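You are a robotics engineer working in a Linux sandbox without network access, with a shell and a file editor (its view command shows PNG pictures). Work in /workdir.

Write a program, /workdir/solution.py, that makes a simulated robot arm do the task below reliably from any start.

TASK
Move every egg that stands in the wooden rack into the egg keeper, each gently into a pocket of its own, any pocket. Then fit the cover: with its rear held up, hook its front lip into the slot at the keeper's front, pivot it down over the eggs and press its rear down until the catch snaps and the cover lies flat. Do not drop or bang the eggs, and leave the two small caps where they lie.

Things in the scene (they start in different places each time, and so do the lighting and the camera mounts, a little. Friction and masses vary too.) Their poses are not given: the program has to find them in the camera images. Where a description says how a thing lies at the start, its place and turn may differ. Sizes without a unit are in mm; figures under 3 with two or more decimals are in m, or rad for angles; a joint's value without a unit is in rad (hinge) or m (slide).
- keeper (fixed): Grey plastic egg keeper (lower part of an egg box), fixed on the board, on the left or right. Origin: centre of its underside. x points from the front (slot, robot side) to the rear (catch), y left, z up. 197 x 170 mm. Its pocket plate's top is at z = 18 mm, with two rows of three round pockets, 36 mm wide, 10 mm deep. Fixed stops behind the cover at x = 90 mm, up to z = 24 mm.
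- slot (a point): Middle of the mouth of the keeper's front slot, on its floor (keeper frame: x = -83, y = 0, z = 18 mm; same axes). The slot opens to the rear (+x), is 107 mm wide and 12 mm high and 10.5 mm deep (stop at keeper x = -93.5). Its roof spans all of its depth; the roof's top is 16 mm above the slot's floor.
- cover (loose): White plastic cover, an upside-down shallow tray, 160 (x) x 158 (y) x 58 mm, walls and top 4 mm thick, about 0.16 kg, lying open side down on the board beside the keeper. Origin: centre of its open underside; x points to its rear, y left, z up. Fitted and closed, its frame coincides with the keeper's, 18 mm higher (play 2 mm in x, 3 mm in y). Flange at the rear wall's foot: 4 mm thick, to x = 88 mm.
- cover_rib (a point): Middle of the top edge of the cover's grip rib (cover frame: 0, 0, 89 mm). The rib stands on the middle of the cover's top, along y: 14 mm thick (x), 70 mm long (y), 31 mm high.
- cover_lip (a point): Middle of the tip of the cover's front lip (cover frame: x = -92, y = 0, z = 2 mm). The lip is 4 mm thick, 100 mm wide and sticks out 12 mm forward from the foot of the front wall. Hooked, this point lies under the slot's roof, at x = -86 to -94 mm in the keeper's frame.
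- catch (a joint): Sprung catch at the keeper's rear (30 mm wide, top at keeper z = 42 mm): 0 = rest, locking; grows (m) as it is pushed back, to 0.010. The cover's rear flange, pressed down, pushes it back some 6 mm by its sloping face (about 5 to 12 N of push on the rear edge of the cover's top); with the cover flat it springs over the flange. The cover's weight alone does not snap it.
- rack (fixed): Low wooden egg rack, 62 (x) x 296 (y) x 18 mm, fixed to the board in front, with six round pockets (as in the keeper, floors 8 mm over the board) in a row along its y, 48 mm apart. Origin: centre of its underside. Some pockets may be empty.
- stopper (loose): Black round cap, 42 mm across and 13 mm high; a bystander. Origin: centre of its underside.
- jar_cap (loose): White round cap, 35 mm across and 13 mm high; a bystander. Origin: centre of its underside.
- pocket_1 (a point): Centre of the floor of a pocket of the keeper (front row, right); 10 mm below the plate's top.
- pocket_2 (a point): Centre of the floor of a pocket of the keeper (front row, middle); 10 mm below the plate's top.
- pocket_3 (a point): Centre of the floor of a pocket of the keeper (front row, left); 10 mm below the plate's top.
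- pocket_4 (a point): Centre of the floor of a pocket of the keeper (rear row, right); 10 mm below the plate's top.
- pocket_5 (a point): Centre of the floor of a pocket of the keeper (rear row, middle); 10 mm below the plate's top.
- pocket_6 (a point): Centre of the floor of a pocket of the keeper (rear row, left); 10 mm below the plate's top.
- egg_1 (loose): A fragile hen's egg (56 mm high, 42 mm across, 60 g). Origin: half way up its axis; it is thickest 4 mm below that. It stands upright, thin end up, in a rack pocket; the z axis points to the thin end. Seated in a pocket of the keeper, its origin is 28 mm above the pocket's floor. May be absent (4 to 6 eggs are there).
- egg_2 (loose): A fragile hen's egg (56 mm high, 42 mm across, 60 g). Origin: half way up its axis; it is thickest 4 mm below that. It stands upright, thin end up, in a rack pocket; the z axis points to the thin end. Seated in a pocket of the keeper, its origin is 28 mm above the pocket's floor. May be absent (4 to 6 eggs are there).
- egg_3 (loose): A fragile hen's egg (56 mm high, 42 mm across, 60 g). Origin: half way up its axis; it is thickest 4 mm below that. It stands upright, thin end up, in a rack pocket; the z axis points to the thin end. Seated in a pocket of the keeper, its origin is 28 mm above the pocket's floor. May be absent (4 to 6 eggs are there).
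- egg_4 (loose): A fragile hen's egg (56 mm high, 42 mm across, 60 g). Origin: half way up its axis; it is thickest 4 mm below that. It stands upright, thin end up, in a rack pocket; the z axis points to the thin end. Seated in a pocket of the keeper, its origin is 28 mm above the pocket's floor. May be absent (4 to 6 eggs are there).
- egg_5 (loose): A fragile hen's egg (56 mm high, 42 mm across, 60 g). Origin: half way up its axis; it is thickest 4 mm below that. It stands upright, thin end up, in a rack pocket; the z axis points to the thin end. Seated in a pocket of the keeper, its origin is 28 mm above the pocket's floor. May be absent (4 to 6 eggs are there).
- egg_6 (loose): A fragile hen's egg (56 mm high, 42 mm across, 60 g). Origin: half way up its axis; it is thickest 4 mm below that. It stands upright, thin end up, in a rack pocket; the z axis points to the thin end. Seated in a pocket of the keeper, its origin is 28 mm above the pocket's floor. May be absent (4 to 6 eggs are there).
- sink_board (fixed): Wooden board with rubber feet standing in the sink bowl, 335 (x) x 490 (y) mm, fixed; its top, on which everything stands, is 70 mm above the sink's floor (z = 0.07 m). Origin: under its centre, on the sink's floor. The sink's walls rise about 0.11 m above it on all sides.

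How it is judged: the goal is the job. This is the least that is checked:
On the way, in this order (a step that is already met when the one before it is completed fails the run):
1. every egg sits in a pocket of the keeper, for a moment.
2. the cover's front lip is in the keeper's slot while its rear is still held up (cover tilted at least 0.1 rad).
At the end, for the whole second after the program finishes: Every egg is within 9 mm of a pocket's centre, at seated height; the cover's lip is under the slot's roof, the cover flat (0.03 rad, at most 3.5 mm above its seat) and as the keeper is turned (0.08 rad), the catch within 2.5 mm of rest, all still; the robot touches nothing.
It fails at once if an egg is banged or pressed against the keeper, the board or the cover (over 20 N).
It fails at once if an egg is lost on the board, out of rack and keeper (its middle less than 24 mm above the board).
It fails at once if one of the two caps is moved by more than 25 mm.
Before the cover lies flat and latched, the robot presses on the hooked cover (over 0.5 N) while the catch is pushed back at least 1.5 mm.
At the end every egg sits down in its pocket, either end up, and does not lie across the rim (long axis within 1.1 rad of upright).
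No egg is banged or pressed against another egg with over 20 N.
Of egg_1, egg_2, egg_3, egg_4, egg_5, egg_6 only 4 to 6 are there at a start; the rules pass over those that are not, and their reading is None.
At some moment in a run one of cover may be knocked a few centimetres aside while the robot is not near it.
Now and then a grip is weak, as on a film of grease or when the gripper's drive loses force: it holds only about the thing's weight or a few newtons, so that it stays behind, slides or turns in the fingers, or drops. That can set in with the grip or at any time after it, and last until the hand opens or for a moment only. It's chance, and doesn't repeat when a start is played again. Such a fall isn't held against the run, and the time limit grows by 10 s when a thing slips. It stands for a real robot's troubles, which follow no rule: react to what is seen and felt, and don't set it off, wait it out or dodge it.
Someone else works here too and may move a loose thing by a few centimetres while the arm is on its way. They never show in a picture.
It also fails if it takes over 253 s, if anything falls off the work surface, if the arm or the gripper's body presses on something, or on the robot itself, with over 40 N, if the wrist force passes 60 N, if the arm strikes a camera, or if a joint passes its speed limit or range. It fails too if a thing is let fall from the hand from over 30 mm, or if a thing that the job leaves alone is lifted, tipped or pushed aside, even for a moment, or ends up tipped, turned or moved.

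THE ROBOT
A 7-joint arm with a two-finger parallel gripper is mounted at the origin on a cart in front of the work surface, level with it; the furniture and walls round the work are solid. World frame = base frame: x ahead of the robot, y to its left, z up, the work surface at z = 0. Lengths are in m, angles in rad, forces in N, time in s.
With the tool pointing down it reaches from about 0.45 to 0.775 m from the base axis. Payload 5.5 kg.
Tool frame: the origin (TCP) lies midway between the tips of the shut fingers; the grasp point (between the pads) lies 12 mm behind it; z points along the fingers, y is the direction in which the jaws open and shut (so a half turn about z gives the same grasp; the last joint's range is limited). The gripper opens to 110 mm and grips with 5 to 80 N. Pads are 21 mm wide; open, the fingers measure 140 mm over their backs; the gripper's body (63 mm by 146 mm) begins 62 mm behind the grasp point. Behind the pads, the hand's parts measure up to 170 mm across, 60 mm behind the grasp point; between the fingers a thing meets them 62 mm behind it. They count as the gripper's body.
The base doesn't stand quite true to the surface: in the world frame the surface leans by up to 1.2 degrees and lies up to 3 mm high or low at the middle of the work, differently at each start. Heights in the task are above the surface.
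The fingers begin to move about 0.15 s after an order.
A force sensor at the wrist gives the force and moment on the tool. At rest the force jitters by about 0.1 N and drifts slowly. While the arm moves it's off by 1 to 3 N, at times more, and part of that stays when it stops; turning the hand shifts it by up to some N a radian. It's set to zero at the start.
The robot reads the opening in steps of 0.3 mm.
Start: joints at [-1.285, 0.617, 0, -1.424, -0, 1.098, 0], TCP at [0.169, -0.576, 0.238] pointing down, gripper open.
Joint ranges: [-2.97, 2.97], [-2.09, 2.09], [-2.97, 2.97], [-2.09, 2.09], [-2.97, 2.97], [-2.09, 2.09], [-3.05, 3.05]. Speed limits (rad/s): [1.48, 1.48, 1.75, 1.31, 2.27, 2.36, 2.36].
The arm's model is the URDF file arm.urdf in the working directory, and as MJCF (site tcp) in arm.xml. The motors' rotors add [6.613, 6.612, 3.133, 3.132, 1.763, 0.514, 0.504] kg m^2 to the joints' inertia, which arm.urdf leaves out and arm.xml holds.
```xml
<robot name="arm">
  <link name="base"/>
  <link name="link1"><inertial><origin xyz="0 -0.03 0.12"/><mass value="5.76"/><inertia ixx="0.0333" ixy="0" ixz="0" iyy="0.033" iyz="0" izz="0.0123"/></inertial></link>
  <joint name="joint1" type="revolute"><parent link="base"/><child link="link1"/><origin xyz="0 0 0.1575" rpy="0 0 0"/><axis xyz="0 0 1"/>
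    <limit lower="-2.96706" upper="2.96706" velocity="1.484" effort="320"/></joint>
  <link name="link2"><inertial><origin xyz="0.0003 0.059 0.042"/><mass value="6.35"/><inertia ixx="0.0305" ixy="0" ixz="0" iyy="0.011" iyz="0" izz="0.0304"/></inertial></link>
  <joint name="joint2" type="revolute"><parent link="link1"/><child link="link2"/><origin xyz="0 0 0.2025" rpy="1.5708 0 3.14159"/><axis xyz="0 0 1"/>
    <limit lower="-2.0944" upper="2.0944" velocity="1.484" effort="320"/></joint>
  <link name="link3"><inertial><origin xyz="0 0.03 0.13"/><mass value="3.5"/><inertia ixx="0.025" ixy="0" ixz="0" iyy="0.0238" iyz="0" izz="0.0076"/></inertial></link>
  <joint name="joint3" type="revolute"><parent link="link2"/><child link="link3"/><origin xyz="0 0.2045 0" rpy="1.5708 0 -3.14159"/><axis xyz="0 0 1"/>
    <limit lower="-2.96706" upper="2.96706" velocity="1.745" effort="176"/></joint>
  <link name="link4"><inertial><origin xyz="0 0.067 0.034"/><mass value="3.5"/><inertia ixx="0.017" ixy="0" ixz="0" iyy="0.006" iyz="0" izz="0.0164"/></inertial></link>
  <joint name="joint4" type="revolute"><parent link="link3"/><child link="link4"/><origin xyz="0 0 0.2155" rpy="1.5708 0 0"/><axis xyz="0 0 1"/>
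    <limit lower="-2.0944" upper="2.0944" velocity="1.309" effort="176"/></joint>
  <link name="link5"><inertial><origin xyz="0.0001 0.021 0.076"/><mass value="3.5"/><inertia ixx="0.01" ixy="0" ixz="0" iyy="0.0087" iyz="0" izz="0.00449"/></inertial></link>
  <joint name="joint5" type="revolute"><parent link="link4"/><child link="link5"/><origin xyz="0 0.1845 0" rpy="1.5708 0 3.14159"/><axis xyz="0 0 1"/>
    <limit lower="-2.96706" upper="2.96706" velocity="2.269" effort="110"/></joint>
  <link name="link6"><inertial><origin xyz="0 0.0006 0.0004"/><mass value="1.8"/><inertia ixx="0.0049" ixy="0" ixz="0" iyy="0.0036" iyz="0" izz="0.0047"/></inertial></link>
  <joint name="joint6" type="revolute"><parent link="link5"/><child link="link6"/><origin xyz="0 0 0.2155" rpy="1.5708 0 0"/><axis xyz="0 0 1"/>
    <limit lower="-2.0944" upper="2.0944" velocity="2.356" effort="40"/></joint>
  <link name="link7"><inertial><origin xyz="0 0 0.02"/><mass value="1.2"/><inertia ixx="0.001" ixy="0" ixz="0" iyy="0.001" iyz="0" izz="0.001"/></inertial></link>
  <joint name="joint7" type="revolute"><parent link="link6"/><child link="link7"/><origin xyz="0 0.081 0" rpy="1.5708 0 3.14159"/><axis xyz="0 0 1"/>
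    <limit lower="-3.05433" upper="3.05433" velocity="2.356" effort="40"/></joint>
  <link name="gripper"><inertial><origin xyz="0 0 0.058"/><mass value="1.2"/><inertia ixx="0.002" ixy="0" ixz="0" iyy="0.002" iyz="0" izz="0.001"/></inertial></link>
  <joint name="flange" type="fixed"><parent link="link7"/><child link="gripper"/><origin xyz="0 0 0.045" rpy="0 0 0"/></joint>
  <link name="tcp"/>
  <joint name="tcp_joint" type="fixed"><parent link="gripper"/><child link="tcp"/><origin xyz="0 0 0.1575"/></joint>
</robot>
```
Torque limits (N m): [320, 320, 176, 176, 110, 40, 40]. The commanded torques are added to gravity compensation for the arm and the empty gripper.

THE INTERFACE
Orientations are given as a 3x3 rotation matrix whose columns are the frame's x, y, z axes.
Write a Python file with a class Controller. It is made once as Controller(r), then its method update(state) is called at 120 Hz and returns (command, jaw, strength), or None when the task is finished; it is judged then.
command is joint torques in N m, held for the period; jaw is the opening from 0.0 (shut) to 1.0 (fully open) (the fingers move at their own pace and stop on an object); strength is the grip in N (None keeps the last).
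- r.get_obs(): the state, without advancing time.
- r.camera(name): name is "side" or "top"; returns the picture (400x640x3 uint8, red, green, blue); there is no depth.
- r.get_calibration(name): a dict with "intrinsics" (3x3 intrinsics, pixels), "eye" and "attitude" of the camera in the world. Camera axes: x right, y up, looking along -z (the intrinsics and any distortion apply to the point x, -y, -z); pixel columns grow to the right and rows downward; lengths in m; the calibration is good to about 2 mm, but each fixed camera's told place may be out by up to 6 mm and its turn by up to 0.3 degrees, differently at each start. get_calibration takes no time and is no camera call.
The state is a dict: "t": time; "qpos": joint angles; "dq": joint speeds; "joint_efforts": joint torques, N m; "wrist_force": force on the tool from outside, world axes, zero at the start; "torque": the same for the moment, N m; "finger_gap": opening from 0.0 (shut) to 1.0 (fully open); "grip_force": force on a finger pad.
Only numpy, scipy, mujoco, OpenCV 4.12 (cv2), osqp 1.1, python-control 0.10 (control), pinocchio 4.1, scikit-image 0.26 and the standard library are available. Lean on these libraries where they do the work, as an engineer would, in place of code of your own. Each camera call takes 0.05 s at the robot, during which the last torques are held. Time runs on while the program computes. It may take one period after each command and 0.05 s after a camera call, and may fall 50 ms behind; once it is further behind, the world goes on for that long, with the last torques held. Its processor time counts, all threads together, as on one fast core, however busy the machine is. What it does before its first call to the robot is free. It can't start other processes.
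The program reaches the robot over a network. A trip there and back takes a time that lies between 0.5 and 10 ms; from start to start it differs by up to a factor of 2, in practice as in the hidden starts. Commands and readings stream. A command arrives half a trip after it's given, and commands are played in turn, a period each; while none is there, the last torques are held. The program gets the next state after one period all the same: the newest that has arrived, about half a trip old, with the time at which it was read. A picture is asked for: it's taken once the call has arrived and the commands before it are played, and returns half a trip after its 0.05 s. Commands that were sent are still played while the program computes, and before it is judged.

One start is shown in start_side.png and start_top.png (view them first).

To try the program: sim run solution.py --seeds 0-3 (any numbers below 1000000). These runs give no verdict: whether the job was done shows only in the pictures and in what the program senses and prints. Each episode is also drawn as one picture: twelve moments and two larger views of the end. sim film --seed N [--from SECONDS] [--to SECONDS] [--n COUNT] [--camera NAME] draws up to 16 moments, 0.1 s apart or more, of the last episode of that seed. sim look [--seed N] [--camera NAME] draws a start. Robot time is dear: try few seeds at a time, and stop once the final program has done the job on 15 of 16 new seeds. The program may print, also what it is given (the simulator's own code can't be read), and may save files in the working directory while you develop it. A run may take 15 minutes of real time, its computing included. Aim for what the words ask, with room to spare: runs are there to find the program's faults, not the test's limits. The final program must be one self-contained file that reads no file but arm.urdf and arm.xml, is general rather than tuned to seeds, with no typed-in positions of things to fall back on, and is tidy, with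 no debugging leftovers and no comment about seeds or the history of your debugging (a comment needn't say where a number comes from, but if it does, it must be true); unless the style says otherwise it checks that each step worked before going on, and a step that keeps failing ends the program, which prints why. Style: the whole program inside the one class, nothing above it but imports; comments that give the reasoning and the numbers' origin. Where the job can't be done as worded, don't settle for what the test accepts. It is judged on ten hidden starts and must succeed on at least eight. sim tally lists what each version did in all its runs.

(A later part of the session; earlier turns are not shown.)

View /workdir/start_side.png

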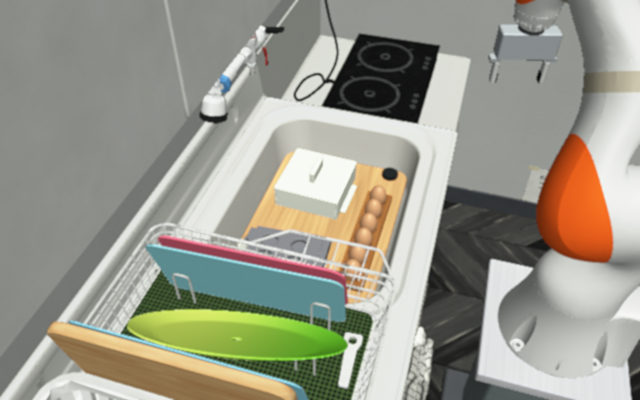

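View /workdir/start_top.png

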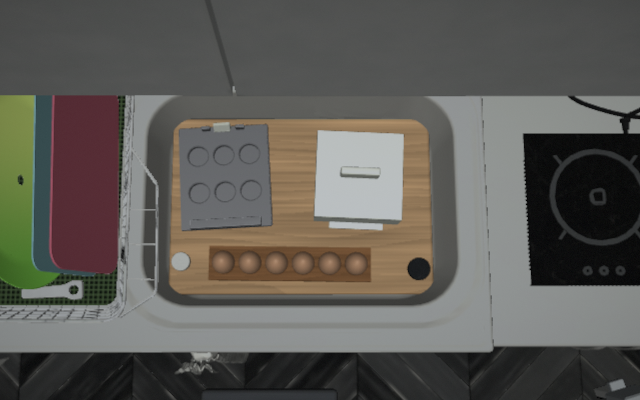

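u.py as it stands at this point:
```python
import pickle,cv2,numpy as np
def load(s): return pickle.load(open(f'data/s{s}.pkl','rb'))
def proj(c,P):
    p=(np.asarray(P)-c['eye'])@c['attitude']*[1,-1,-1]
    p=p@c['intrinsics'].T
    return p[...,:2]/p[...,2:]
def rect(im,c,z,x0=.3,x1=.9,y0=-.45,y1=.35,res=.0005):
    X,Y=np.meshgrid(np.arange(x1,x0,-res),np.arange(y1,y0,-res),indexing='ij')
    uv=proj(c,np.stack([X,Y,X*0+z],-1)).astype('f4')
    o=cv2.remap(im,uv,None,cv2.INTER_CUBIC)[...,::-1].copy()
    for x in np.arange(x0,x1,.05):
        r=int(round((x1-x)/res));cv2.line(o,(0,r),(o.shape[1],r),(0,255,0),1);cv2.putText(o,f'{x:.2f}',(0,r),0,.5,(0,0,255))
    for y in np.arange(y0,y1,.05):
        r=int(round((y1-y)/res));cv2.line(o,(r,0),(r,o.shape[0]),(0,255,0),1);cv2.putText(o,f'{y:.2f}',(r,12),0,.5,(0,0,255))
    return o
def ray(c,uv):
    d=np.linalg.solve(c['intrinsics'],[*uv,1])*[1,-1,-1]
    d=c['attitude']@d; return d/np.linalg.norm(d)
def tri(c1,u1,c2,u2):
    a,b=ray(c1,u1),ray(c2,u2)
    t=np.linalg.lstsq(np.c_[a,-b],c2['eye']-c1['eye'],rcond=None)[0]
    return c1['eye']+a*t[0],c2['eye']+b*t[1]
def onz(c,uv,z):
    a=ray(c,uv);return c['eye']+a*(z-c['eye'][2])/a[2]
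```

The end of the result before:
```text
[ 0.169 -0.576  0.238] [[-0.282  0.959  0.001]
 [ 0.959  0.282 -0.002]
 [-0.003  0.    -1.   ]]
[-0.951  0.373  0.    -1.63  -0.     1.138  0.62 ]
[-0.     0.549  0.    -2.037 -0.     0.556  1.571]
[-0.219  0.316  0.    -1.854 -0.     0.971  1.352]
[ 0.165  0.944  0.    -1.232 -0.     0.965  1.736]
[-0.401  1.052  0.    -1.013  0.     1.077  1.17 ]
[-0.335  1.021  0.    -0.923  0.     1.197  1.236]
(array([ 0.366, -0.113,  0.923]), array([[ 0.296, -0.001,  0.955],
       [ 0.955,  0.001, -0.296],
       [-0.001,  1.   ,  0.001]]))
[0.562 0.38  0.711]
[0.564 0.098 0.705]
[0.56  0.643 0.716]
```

```bash
cd /workdir; cat > ex1.txt <<'E'
class Controller(Base):
    def job(self):
        yield from self.movej([-1.1,-.6,0,-1.6,0,.57,0],2.2)
        yield from self.movej([-.4,-.6,0,-1.6,0,.57,0],1.3)
        yield from self.snap('open')
        self.jaw=.5; yield from self.wait(.8); yield from self.snap('half')
        self.jaw=0; yield from self.wait(.8); yield from self.snap('shut')
        yield from self.movej([-.4,-.6,0,-1.6,0,.57,1.57],1.6); yield from self.snap('edge')
        H=self.hand(0)
        yield from self.movej(self.ik(np.array([.40,-.2,.3]),H,np.array([0,.6,0,-1.4,0,1.1,1.5]),30),2.2)
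        yield from self.move([.362,-.2,.2],H,1.2)
        yield from self.touch([0,0,-1],.04)
        yield from self.move([.362,-.2,.2],H,.5)
        yield from self.move([.40,-.2,.2],H,.6)
        for z in (.172,.162,.145):
            yield from self.move([.40,-.2,z],H,.6)
            yield from self.touch([-1,0,0],.035)
            yield from self.move([.40,-.2,z],H,.6)
        yield from self.move([.40,-.2,.22],H,.8)
        yield from self.move([.58,-.225,.22],H,1.2)
        yield from self.snap('over')
        yield from self.move([.612,-.225,.105],H,1.2)
        yield from self.touch([0,0,-1],.04)
        yield from self.move([.612,-.225,.16],H,.8)
        yield from self.move([.70,-.225,.162],H,1)
        yield from self.snap('rear')
        yield from self.touch([1,0,0],.05)
        yield from self.move([.69,-.225,.17],H,.7)
E
cat base.py ex1.txt > ex.py; sim run ex.py --seeds 0; python -c "
import pickle,cv2,numpy as np
L,P=pickle.load(open('run.pkl','rb'))
ims=[P[k][0][...,::-1] for k in P]
cv2.imwrite('m.png',cv2.resize(np.vstack([np.hstack(ims[k:k+2]) for k in (0,2,4)]),None,fx=1.4,fy=1.4))
for k in P: print(k,P[k][2:5])
"; cp run.pkl run1.pkl
```

View /workdir/m.png

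```text
seed 0: stopped at 33.10 s: the arm or the gripper's body pressed on something with over 40 N (arm wrist2 on wall_tap_spout_c0) (33.1 s)
  peaks (forces smoothed over 0.04 s; joint_speed as a share of its limit): {'wrist_N': 10.96, 'joint_speed': 0.77}
  printed:
    touch [ 0.  0. -1.] [ 362.  -200.   172.7] [ 362. -200.  173.] [0.1 0.1 1.3] 14.0
    touch [-1.  0.  0.] [ 369.3 -200.2  172.2] [ 369.4 -200.2  172.2] [4.2 0.7 1. ] 18.7
    touch [-1.  0.  0.] [ 384.1 -200.   162.1] [ 384.1 -200.   162. ] [ 3.2  1.4 -1.9] 21.6
    touch [-1.  0.  0.] [ 384.1 -200.   145.1] [ 384.1 -200.   145. ] [ 3.6  1.2 -1.2] 24.6
    touch [ 0.  0. -1.] [ 612.  -225.    89.1] [ 612.  -225.    89.5] [-0.4  0.2 -0.3] 30.3
seed 0 drawn, picture: /workdir/pics/film_27_0.png
1 run
Traceback (most recent call last):
  File "<string>", line 3, in <module>
    L,P=pickle.load(open('run.pkl','rb'))
                    ~~~~^^^^^^^^^^^^^^^^
FileNotFoundError: [Errno 2] No such file or directory: 'run.pkl'
cp: cannot stat 'run.pkl': No such file or directory
```

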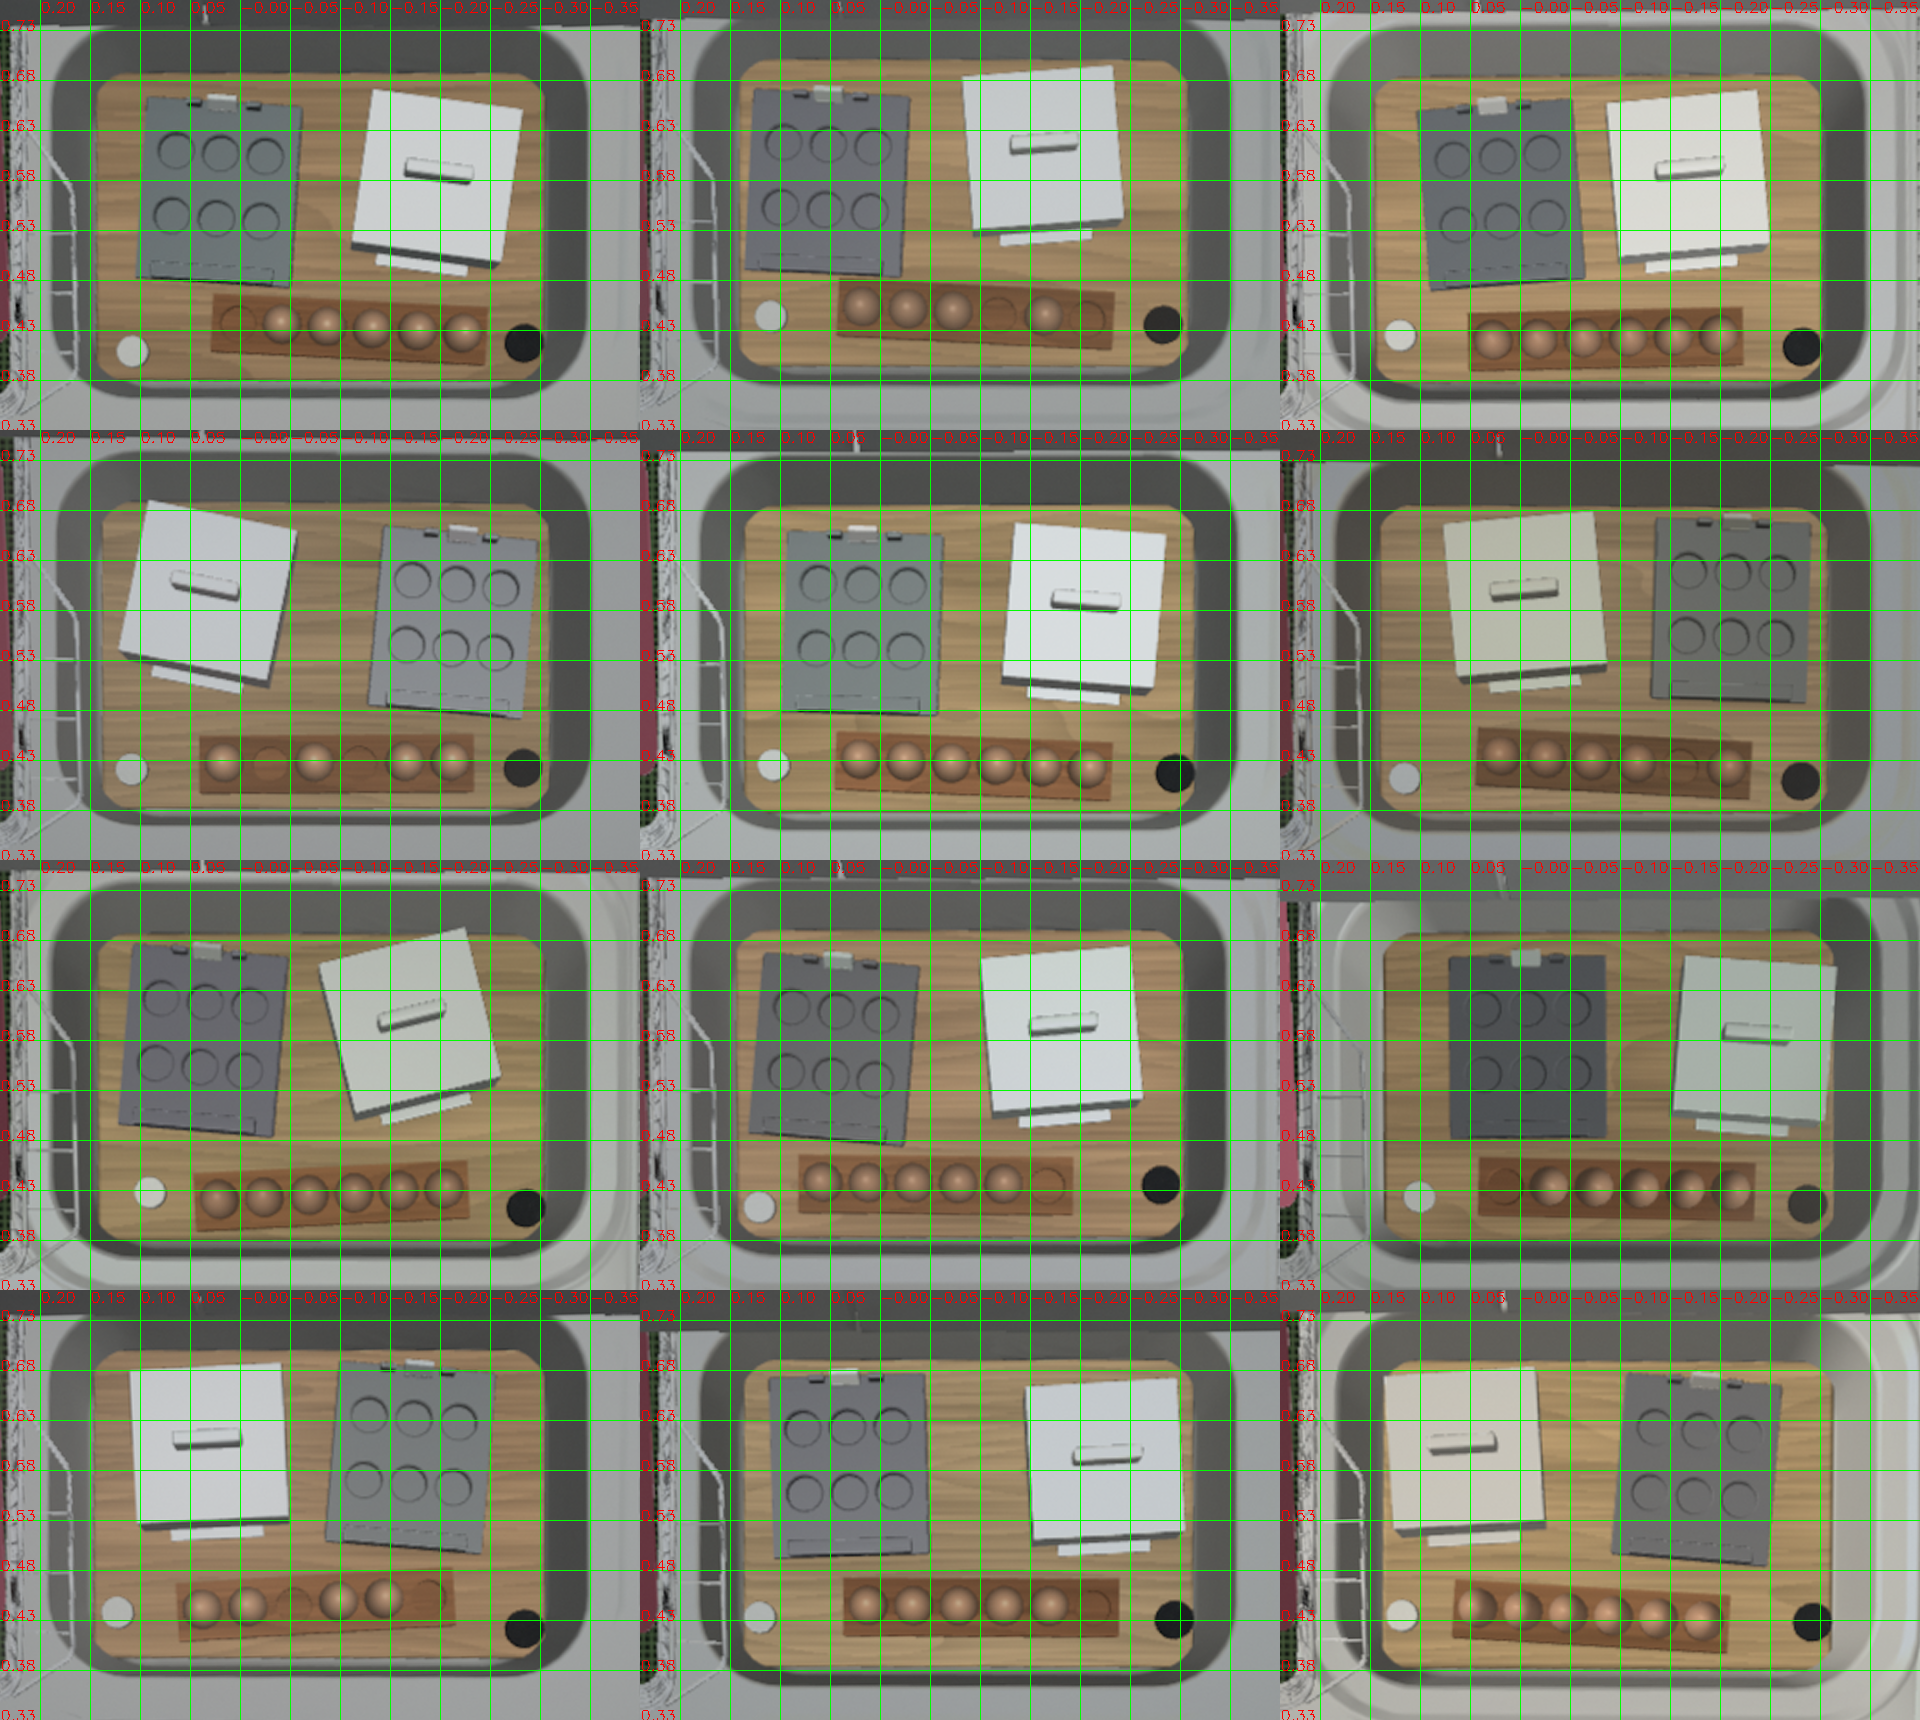

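```bash
cd /workdir; sim film --seed 0 --from 3.4 --to 7.6 --n 4 --camera top; sim film --seed 0 --from 26 --to 33.1 --n 4 --camera side
```

View /workdir/pics/film_27_0.png

```text
picture: /workdir/pics/part_0_0.png
picture: /workdir/pics/part_1_0.png
```

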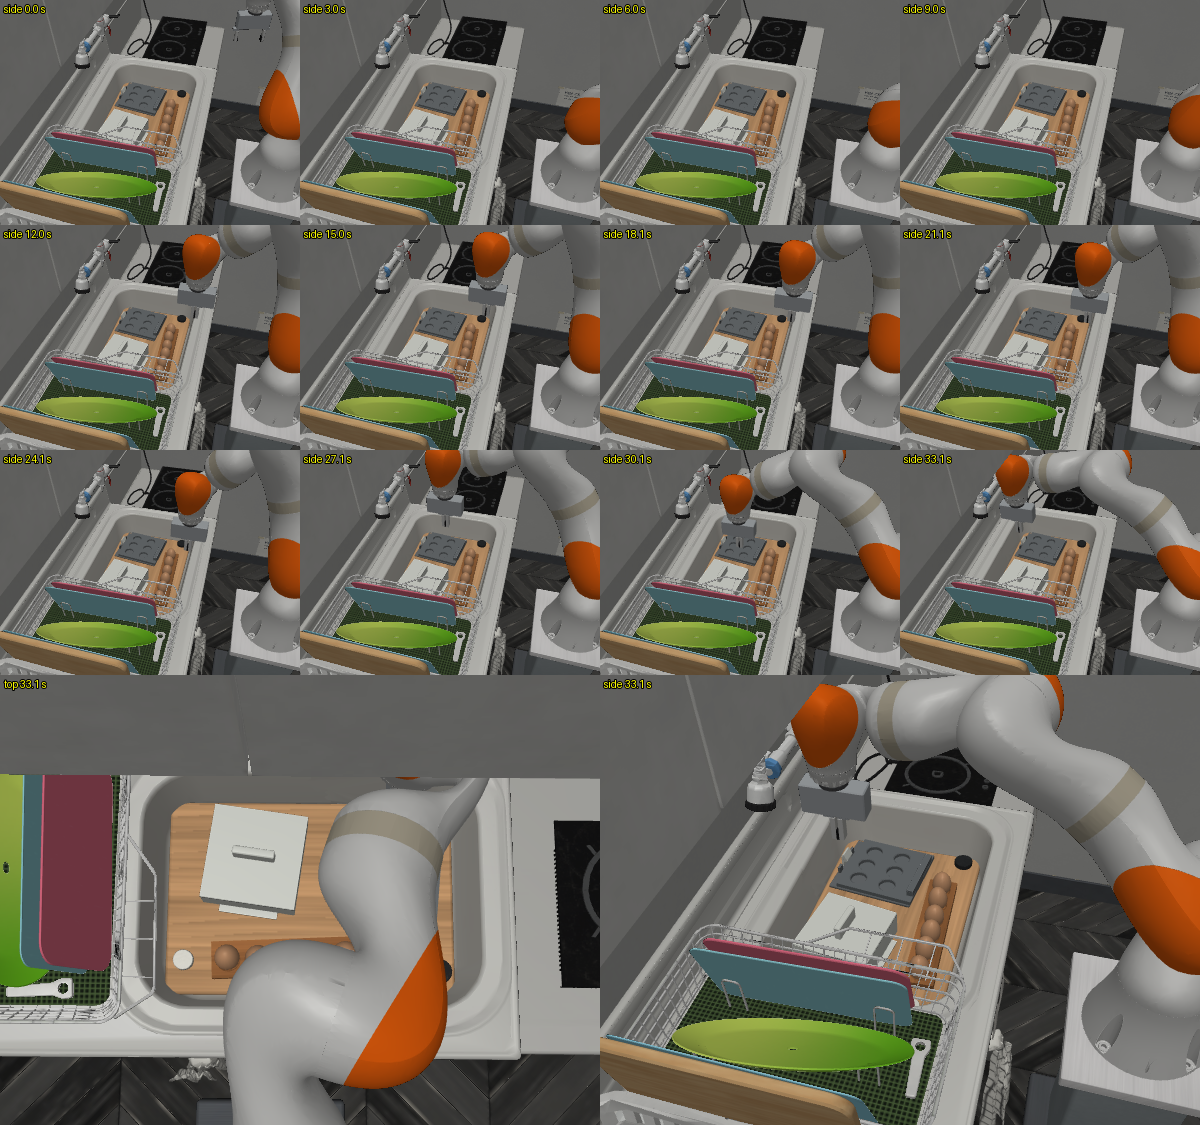

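View /workdir/pics/part_0_0.png

View /workdir/pics/part_1_0.png

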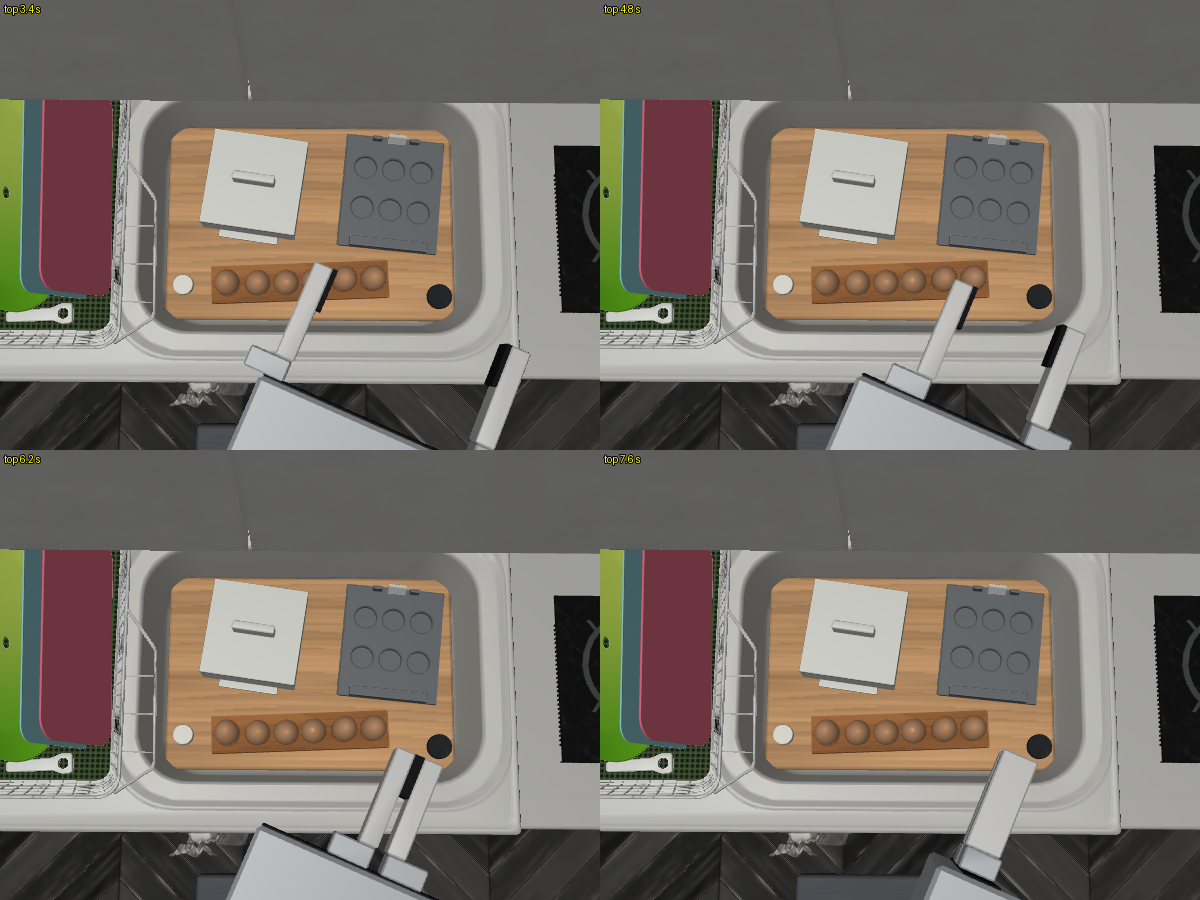

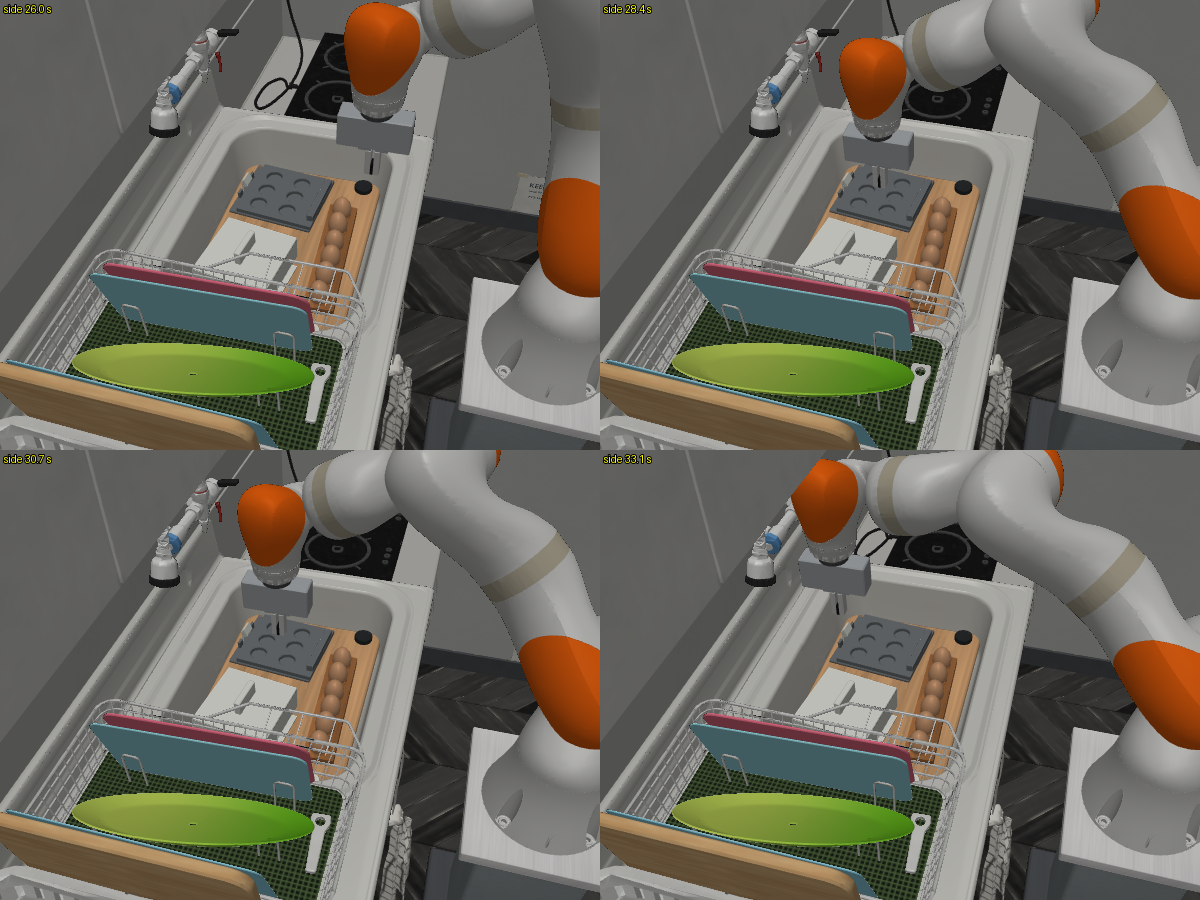

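```bash
cd /workdir; cat > vis.py <<'E'
import cv2,numpy as np
from scipy import ndimage
class V:
    def setup(self,cal):
        self.K=cal['intrinsics']; self.eye=cal['eye']-[0,0,.07]; self.att=cal['attitude']
    def project(self,pts):
        uv=((pts-self.eye)@self.att*[1,-1,-1])@self.K.T
        return (uv[...,:2]/uv[...,2:]).astype(np.float32)
    def unproject(self,uv,z):
        ray=(np.c_[uv,np.ones(len(uv))]@np.linalg.inv(self.K).T*[1,-1,-1])@self.att.T
        return self.eye+ray*(z-self.eye[2])/ray[:,2:]
    def sample(self,chan,pts):
        return cv2.remap(chan,self.project(pts),None,cv2.INTER_LINEAR,borderMode=cv2.BORDER_REPLICATE)
    @staticmethod
    def at(pose,x,y,z):
        c,s=np.cos(pose[2]),np.sin(pose[2])
        return np.stack(np.broadcast_arrays(pose[0]+c*x-s*y,pose[1]+s*x+c*y,z),-1)
    @staticmethod
    def grid(hx,hy,step):
        nx,ny=round(hx/step),round(hy/step)
        return np.meshgrid(np.arange(-nx,nx+1)*step,np.arange(-ny,ny+1)*step,indexing='ij')
    def search(self,chan,half,z,yaws):
        step=.002
        gx,gy=self.grid(.215,.295,step)
        view=self.sample(chan,self.at([*self.board[:2],0],gx,gy,z))
        tx,ty=self.grid(half[0]+.03,half[1]+.03,step)
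        best=(-np.inf,None)
        for yaw in yaws:
            q=self.at([0,0,-yaw],tx,ty,0)
            out=np.maximum(abs(q[...,0])-half[0],abs(q[...,1])-half[1])
            inner,outer=(out<0)&(out>-.010),(out>0)&(out<.008)
            score=cv2.filter2D(view,-1,(inner/inner.sum()-outer/outer.sum()).astype(np.float32))
            i=np.unravel_index(score.argmax(),score.shape)
            if score[i]>best[0]: best=score[i],np.array([self.board[0]+gx[i],self.board[1]+gy[i],yaw])
        return best[1]
    def fit(self,chan,pose,half,z_far,z_near):
        pose=np.array(pose,float)
        u=np.linspace(-.85,.85,24); one=np.ones_like(u)
        xy=np.concatenate([np.c_[one,u],np.c_[-one,u],np.c_[u,one],np.c_[u,-one]])*half
        nl=np.repeat([[1,0],[-1,0],[0,1],[0,-1]],len(u),0)
        for reach in (.007,.004,.003,.003):
            n=self.at([0,0,pose[2]],*nl.T,0.)
            p=self.at(pose,*xy.T,z_far)
            p[((self.eye-p)*n).sum(1)>0,2]=z_near
            s=np.arange(-reach,reach+1e-6,.0005)
            drop=-np.diff(self.sample(chan,p[:,None]+s[:,None]*n[:,None]),axis=1)
            w=np.maximum(drop-.5*drop.max(1,keepdims=True),0)+1e-9
            off=w@(s[1:]-.00025)/w.sum(1)
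            strong=np.clip(drop.max(1)/np.median(drop.max(1)),0,1)**2
            arm=p-[*pose[:2],0]
            A=np.c_[n[:,:2],arm[:,0]*n[:,1]-arm[:,1]*n[:,0]]
            dx=np.zeros(3)
            for _ in range(5):
                wt=np.sqrt(strong/(1+((off-A@dx)/.001)**2))
                dx=np.linalg.lstsq(A*wt[:,None],off*wt,rcond=None)[0]
            pose+=dx
        self.res=(off-A@dx).reshape(4,-1)
        return pose,np.mean((abs(off-A@dx)<.001)&(strong>.2))
    def survey(self,im):
        im=im.astype(np.float32); r,g,b=cv2.split(im)
        wood=((r-b)/(r+g+b+1)>.08)&(g>b)
        lab,n=ndimage.label(ndimage.binary_opening(wood,iterations=1))
        big=np.bincount(lab[lab>0]).argmax()
        pts=self.unproject(np.argwhere(lab==big)[:,::-1],0.)
        self.board=np.r_[(pts[:,:2].min(0)+pts[:,:2].max(0))/2,0]
        self.board,qb=self.fit(r-b,self.board,(.1675,.245),0.,0.)
        self.cover=self.search(b,(.08,.079),.058,np.arange(-.6,.61,.06))
        self.cover,qc=self.fit(b,self.cover,(.08,.079),.058,.058); rc=self.res
        white=np.median(self.sample(b,self.at(self.cover,*self.grid(.07,.07,.01),.058)))
        grey=(~wood&(b<.85*white)).astype(np.float32)
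        self.keeper=self.search(grey,(.0985,.085),.018,np.arange(-.3,.31,.04))
        self.keeper,qk=self.fit(b-r,self.keeper,(.0985,.085),.018,0.); rk=self.res
        self.rack=self.search(np.clip((r-g)/(r+g+1),.1,.3),(.031,.148),.018,np.arange(-.2,.21,.02))
        self.rack,qr=self.fit(-g,self.rack,(.031,.148),.018,0.)
        return np.array([qb,qc,qk,qr]),np.median(rc,1),np.median(rk,1),np.median(self.res,1)
E
cat > t1.py <<'E'
from u import *; from vis import *; import time
np.set_printoptions(precision=1,suppress=True,linewidth=200)
K=[];Rk=[]
for s in range(24):
    im,c=load(s)['top']; v=V(); v.setup(c); t=time.process_time(); q=v.survey(im); t=time.process_time()-t
    rel=lambda p:np.r_[(p[:2]-v.board[:2])*1e3,p[2]*57.3]
    e=v.at(v.rack,0,(np.arange(6)-2.5)*.048,0)
    l=v.at([0,0,-v.keeper[2]],*(e[:,:2]-v.keeper[:2]).T,0)
    near=abs(l[:,1])<.08
    print(s,v.board*[1e3,1e3,57.3],'K',rel(v.keeper),'C',rel(v.cover),'R',rel(v.rack),(q[0]*100).astype(int),'egg-front %.0f'%((e[:,0].min()-v.board[0]+.1675)*1e3),'egg-block %.0f'%((-l[near,0].max()-.0975)*1e3),'%.2f'%t)
    if s<6: print('   ',q[1]*1e3,q[2]*1e3,q[3]*1e3)
    K.append(v.sample(im,v.at(v.keeper,*v.grid(.11,.1,.00025),.018))[::-1,::-1].astype(float))
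cv2.imwrite('m.png',np.clip(np.mean(K,0)[...,::-1]*2.5-140,0,255))
m=np.mean(K,0).mean(2)
d=load(0);T,S=d['top'][1],d['side'][1]
np.set_printoptions(precision=3)
print(tri(T,proj(T,[.43,.227,.18]),S,np.array((828,690))/2.5))
E
python t1.py
```

View /workdir/m.png

```text
0 [560.6 -85.4  -0.3] K [  50.1 -138.8   -5.9] C [59.2 92.9 -8.4] R [-104.2   16.8    2.2] [ 93 100  45 100] egg-front 59 egg-block 55 0.25
    [0.1 0.  0.1 0.1] [-2.2 -0.1 -1.  -1. ] [0.1 0.  0.5 0.4]
1 [551.4 -76.5   0.1] K [37.2 84.9  5. ] C [  35.1 -119.4   -3.1] R [-119.8  -20.7   -1.2] [ 43  78  34 100] egg-front 45 egg-block 55 0.22
    [-0.9 -0.6 -0.6 -0.8] [-0.6 -0.  -1.2 -1.1] [-0.1 -0.2 -0.3 -0.3]
2 [561.5 -83.7  -0.2] K [  35.2 -139.8   -4.9] C [ 63.3 121.4  -8.7] R [-114.8   -1.2   -0.5] [71 98 42 98] egg-front 52 egg-block 55 0.23
    [0.4 0.2 0.3 0.3] [-2.2 -0.1 -0.8 -1.4] [0.1 0.1 0.2 0.2]
3 [555.3 -89.6   0.1] K [ 38.8 108.    1.1] C [  59.6 -130.4    7.3] R [-113.4  -19.4   -0.3] [ 68 100  38 100] egg-front 53 egg-block 54 0.23
    [ 0.3  0.1 -0.1 -0.2] [-2.2 -0.2 -1.  -1.3] [-0.2 -0.1 -0.3 -0.3]
4 [551.5 -80.   -0.1] K [  46.5 -128.7   -5. ] C [ 41.1 139.   -4.5] R [-117.7   19.    -0.7] [41 96 45 97] egg-front 48 egg-block 70 0.22
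    [-0.5 -0.5 -0.4 -0.3] [ 0.4  0.1 -1.7 -0.8] [ 0.2  0.3 -0.2 -0.3]
5 [556.2 -84.3  -0.2] K [35.5 94.3 -2.9] C [  62.8 -144.8    1.1] R [-107.6  -14.1   -0.7] [43 92 38 96] egg-front 58 egg-block 43 0.22
    [-0.3 -0.3 -0.5 -0.7] [-2.2  0.  -1.2 -1.2] [-0.1 -0.1 -0.6 -0.6]
6 [556.9 -86.2   0.2] K [ 45.7 -87.8  -1.2] C [ 43.2 122.   -1.7] R [-115.6   17.1   -3.1] [ 66 100  66  98] egg-front 45 egg-block 67 0.21
7 [555.3 -85.8   0.1] K [ 47.7 140.   -3. ] C [  59.4 -129.2   12.9] R [-104.6  -15.7   -1.5] [ 63 100  46 100] egg-front 60 egg-block 50 0.23
8 [556.6 -89.   -0.1] K [ 34.3 -67.2   3.3] C [ 67.5 137.5  -1.9] R [-118.8   17.1   -2.1] [ 72  98  60 100] egg-front 44 egg-block 53 0.21
9 [562.8 -83.4   0. ] K [ 53.9 132.7   3.2] C [  50.1 -112.     9.4] R [-107.8  -13.5   -3.5] [ 51  98  50 100] egg-front 52 egg-block 58 0.21
10 [557.9 -83.7  -0.2] K [  46.2 -139.5   -4.1] C [48.7 94.1 13. ] R [-114.3   18.3    0.4] [ 46  98  48 100] egg-front 53 egg-block 64 0.20
11 [546.7 -87.5   0.1] K [ 27.1 -88.4  -5.3] C [ 48.9 130.2 -14.5] R [-121.    28.3    1.2] [46 90 45 98] egg-front 44 egg-block 47 0.21
12 [555.7 -79.6  -0.1] K [ 36.8 107.7  -3.9] C [  41.8 -122.4   -7.9] R [-113.3  -32.    -2.9] [ 70 100  31 100] egg-front 48 egg-block 44 0.22
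13 [566.2 -82.   -0.1] K [ 31.5 146.5  -2.7] C [ 58.7 -83.3   4.2] R [-111.5  -13.    -2.9] [ 84 100  46 100] egg-front 50 egg-block 37 0.21
14 [553.8 -78.8   0.3] K [ 36.7 105.6   4.4] C [ 46.6 -93.3   4.9] R [-121.7   -7.5    1.3] [ 67 100  50 100] egg-front 43 egg-block 63 0.21
15 [557.  -81.7  -0. ] K [  35.2 -137.8   -5.3] C [ 56.3 120.7 -11.5] R [-120.3  -13.2    0.3] [ 51 100  44 100] egg-front 47 egg-block 57 0.21
16 [552.1 -90.5  -0.1] K [ 37.9 114.7  -1.9] C [  45.1 -119.    -4.6] R [-118.1   -4.5   -2.3] [ 91 100  52 100] egg-front 44 egg-block 54 0.22
17 [550.6 -82.2  -0.3] K [  53.1 -137.4   -2.1] C [58.4 81.3  5.1] R [-114.8  -11.2   -3.1] [ 51 100  37 100] egg-front 46 egg-block 76 0.22
18 [556.9 -81.6   0.1] K [ 49.7 127.9  -4.8] C [ 57.5 -91.3  14. ] R [-120.1   -9.7    2.7] [57 98 46 88] egg-front 42 egg-block 70 0.21
19 [558.9 -76.5  -0. ] K [ 36.3 134.1  -5.2] C [  45.8 -108.3    4.8] R [-112.1   24.3   -0.6] [61 91 33 97] egg-front 54 egg-block 46 0.21
20 [554.2 -91.7   0.2] K [41.4 87.5  0.3] C [  39.7 -150.5   -4.4] R [-113.5   -7.7   -1.1] [ 88  86  67 100] egg-front 52 egg-block 55 0.21
21 [563.8 -79.2  -0. ] K [ 50.  -97.9  -4.7] C [ 54.3 114.8   2.8] R [-110.4    3.5    3.4] [ 92 100  75  86] egg-front 50 egg-block 54 0.21
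22 [554.9 -88.9  -0. ] K [ 51.4 127.7   1.6] C [  47.4 -142.1    3.3] R [-103.9  -13.9   -0.3] [ 50 100  42 100] egg-front 63 egg-block 58 0.22
23 [556.4 -89.7  -0.2] K [ 48.3 -95.2  -4.8] C [ 58.9 150.9   3.5] R [-111.9   18.2   -3.4] [ 72 100  69 100] egg-front 49 egg-block 69 0.22
(array([0.423, 0.207, 0.26 ]), array([0.429, 0.208, 0.261]))
[ WARN:0@7.151] global loadsave.cpp:1063 imwrite_ Unsupported depth image for selected encoder is fallbacked to CV_8U.
```

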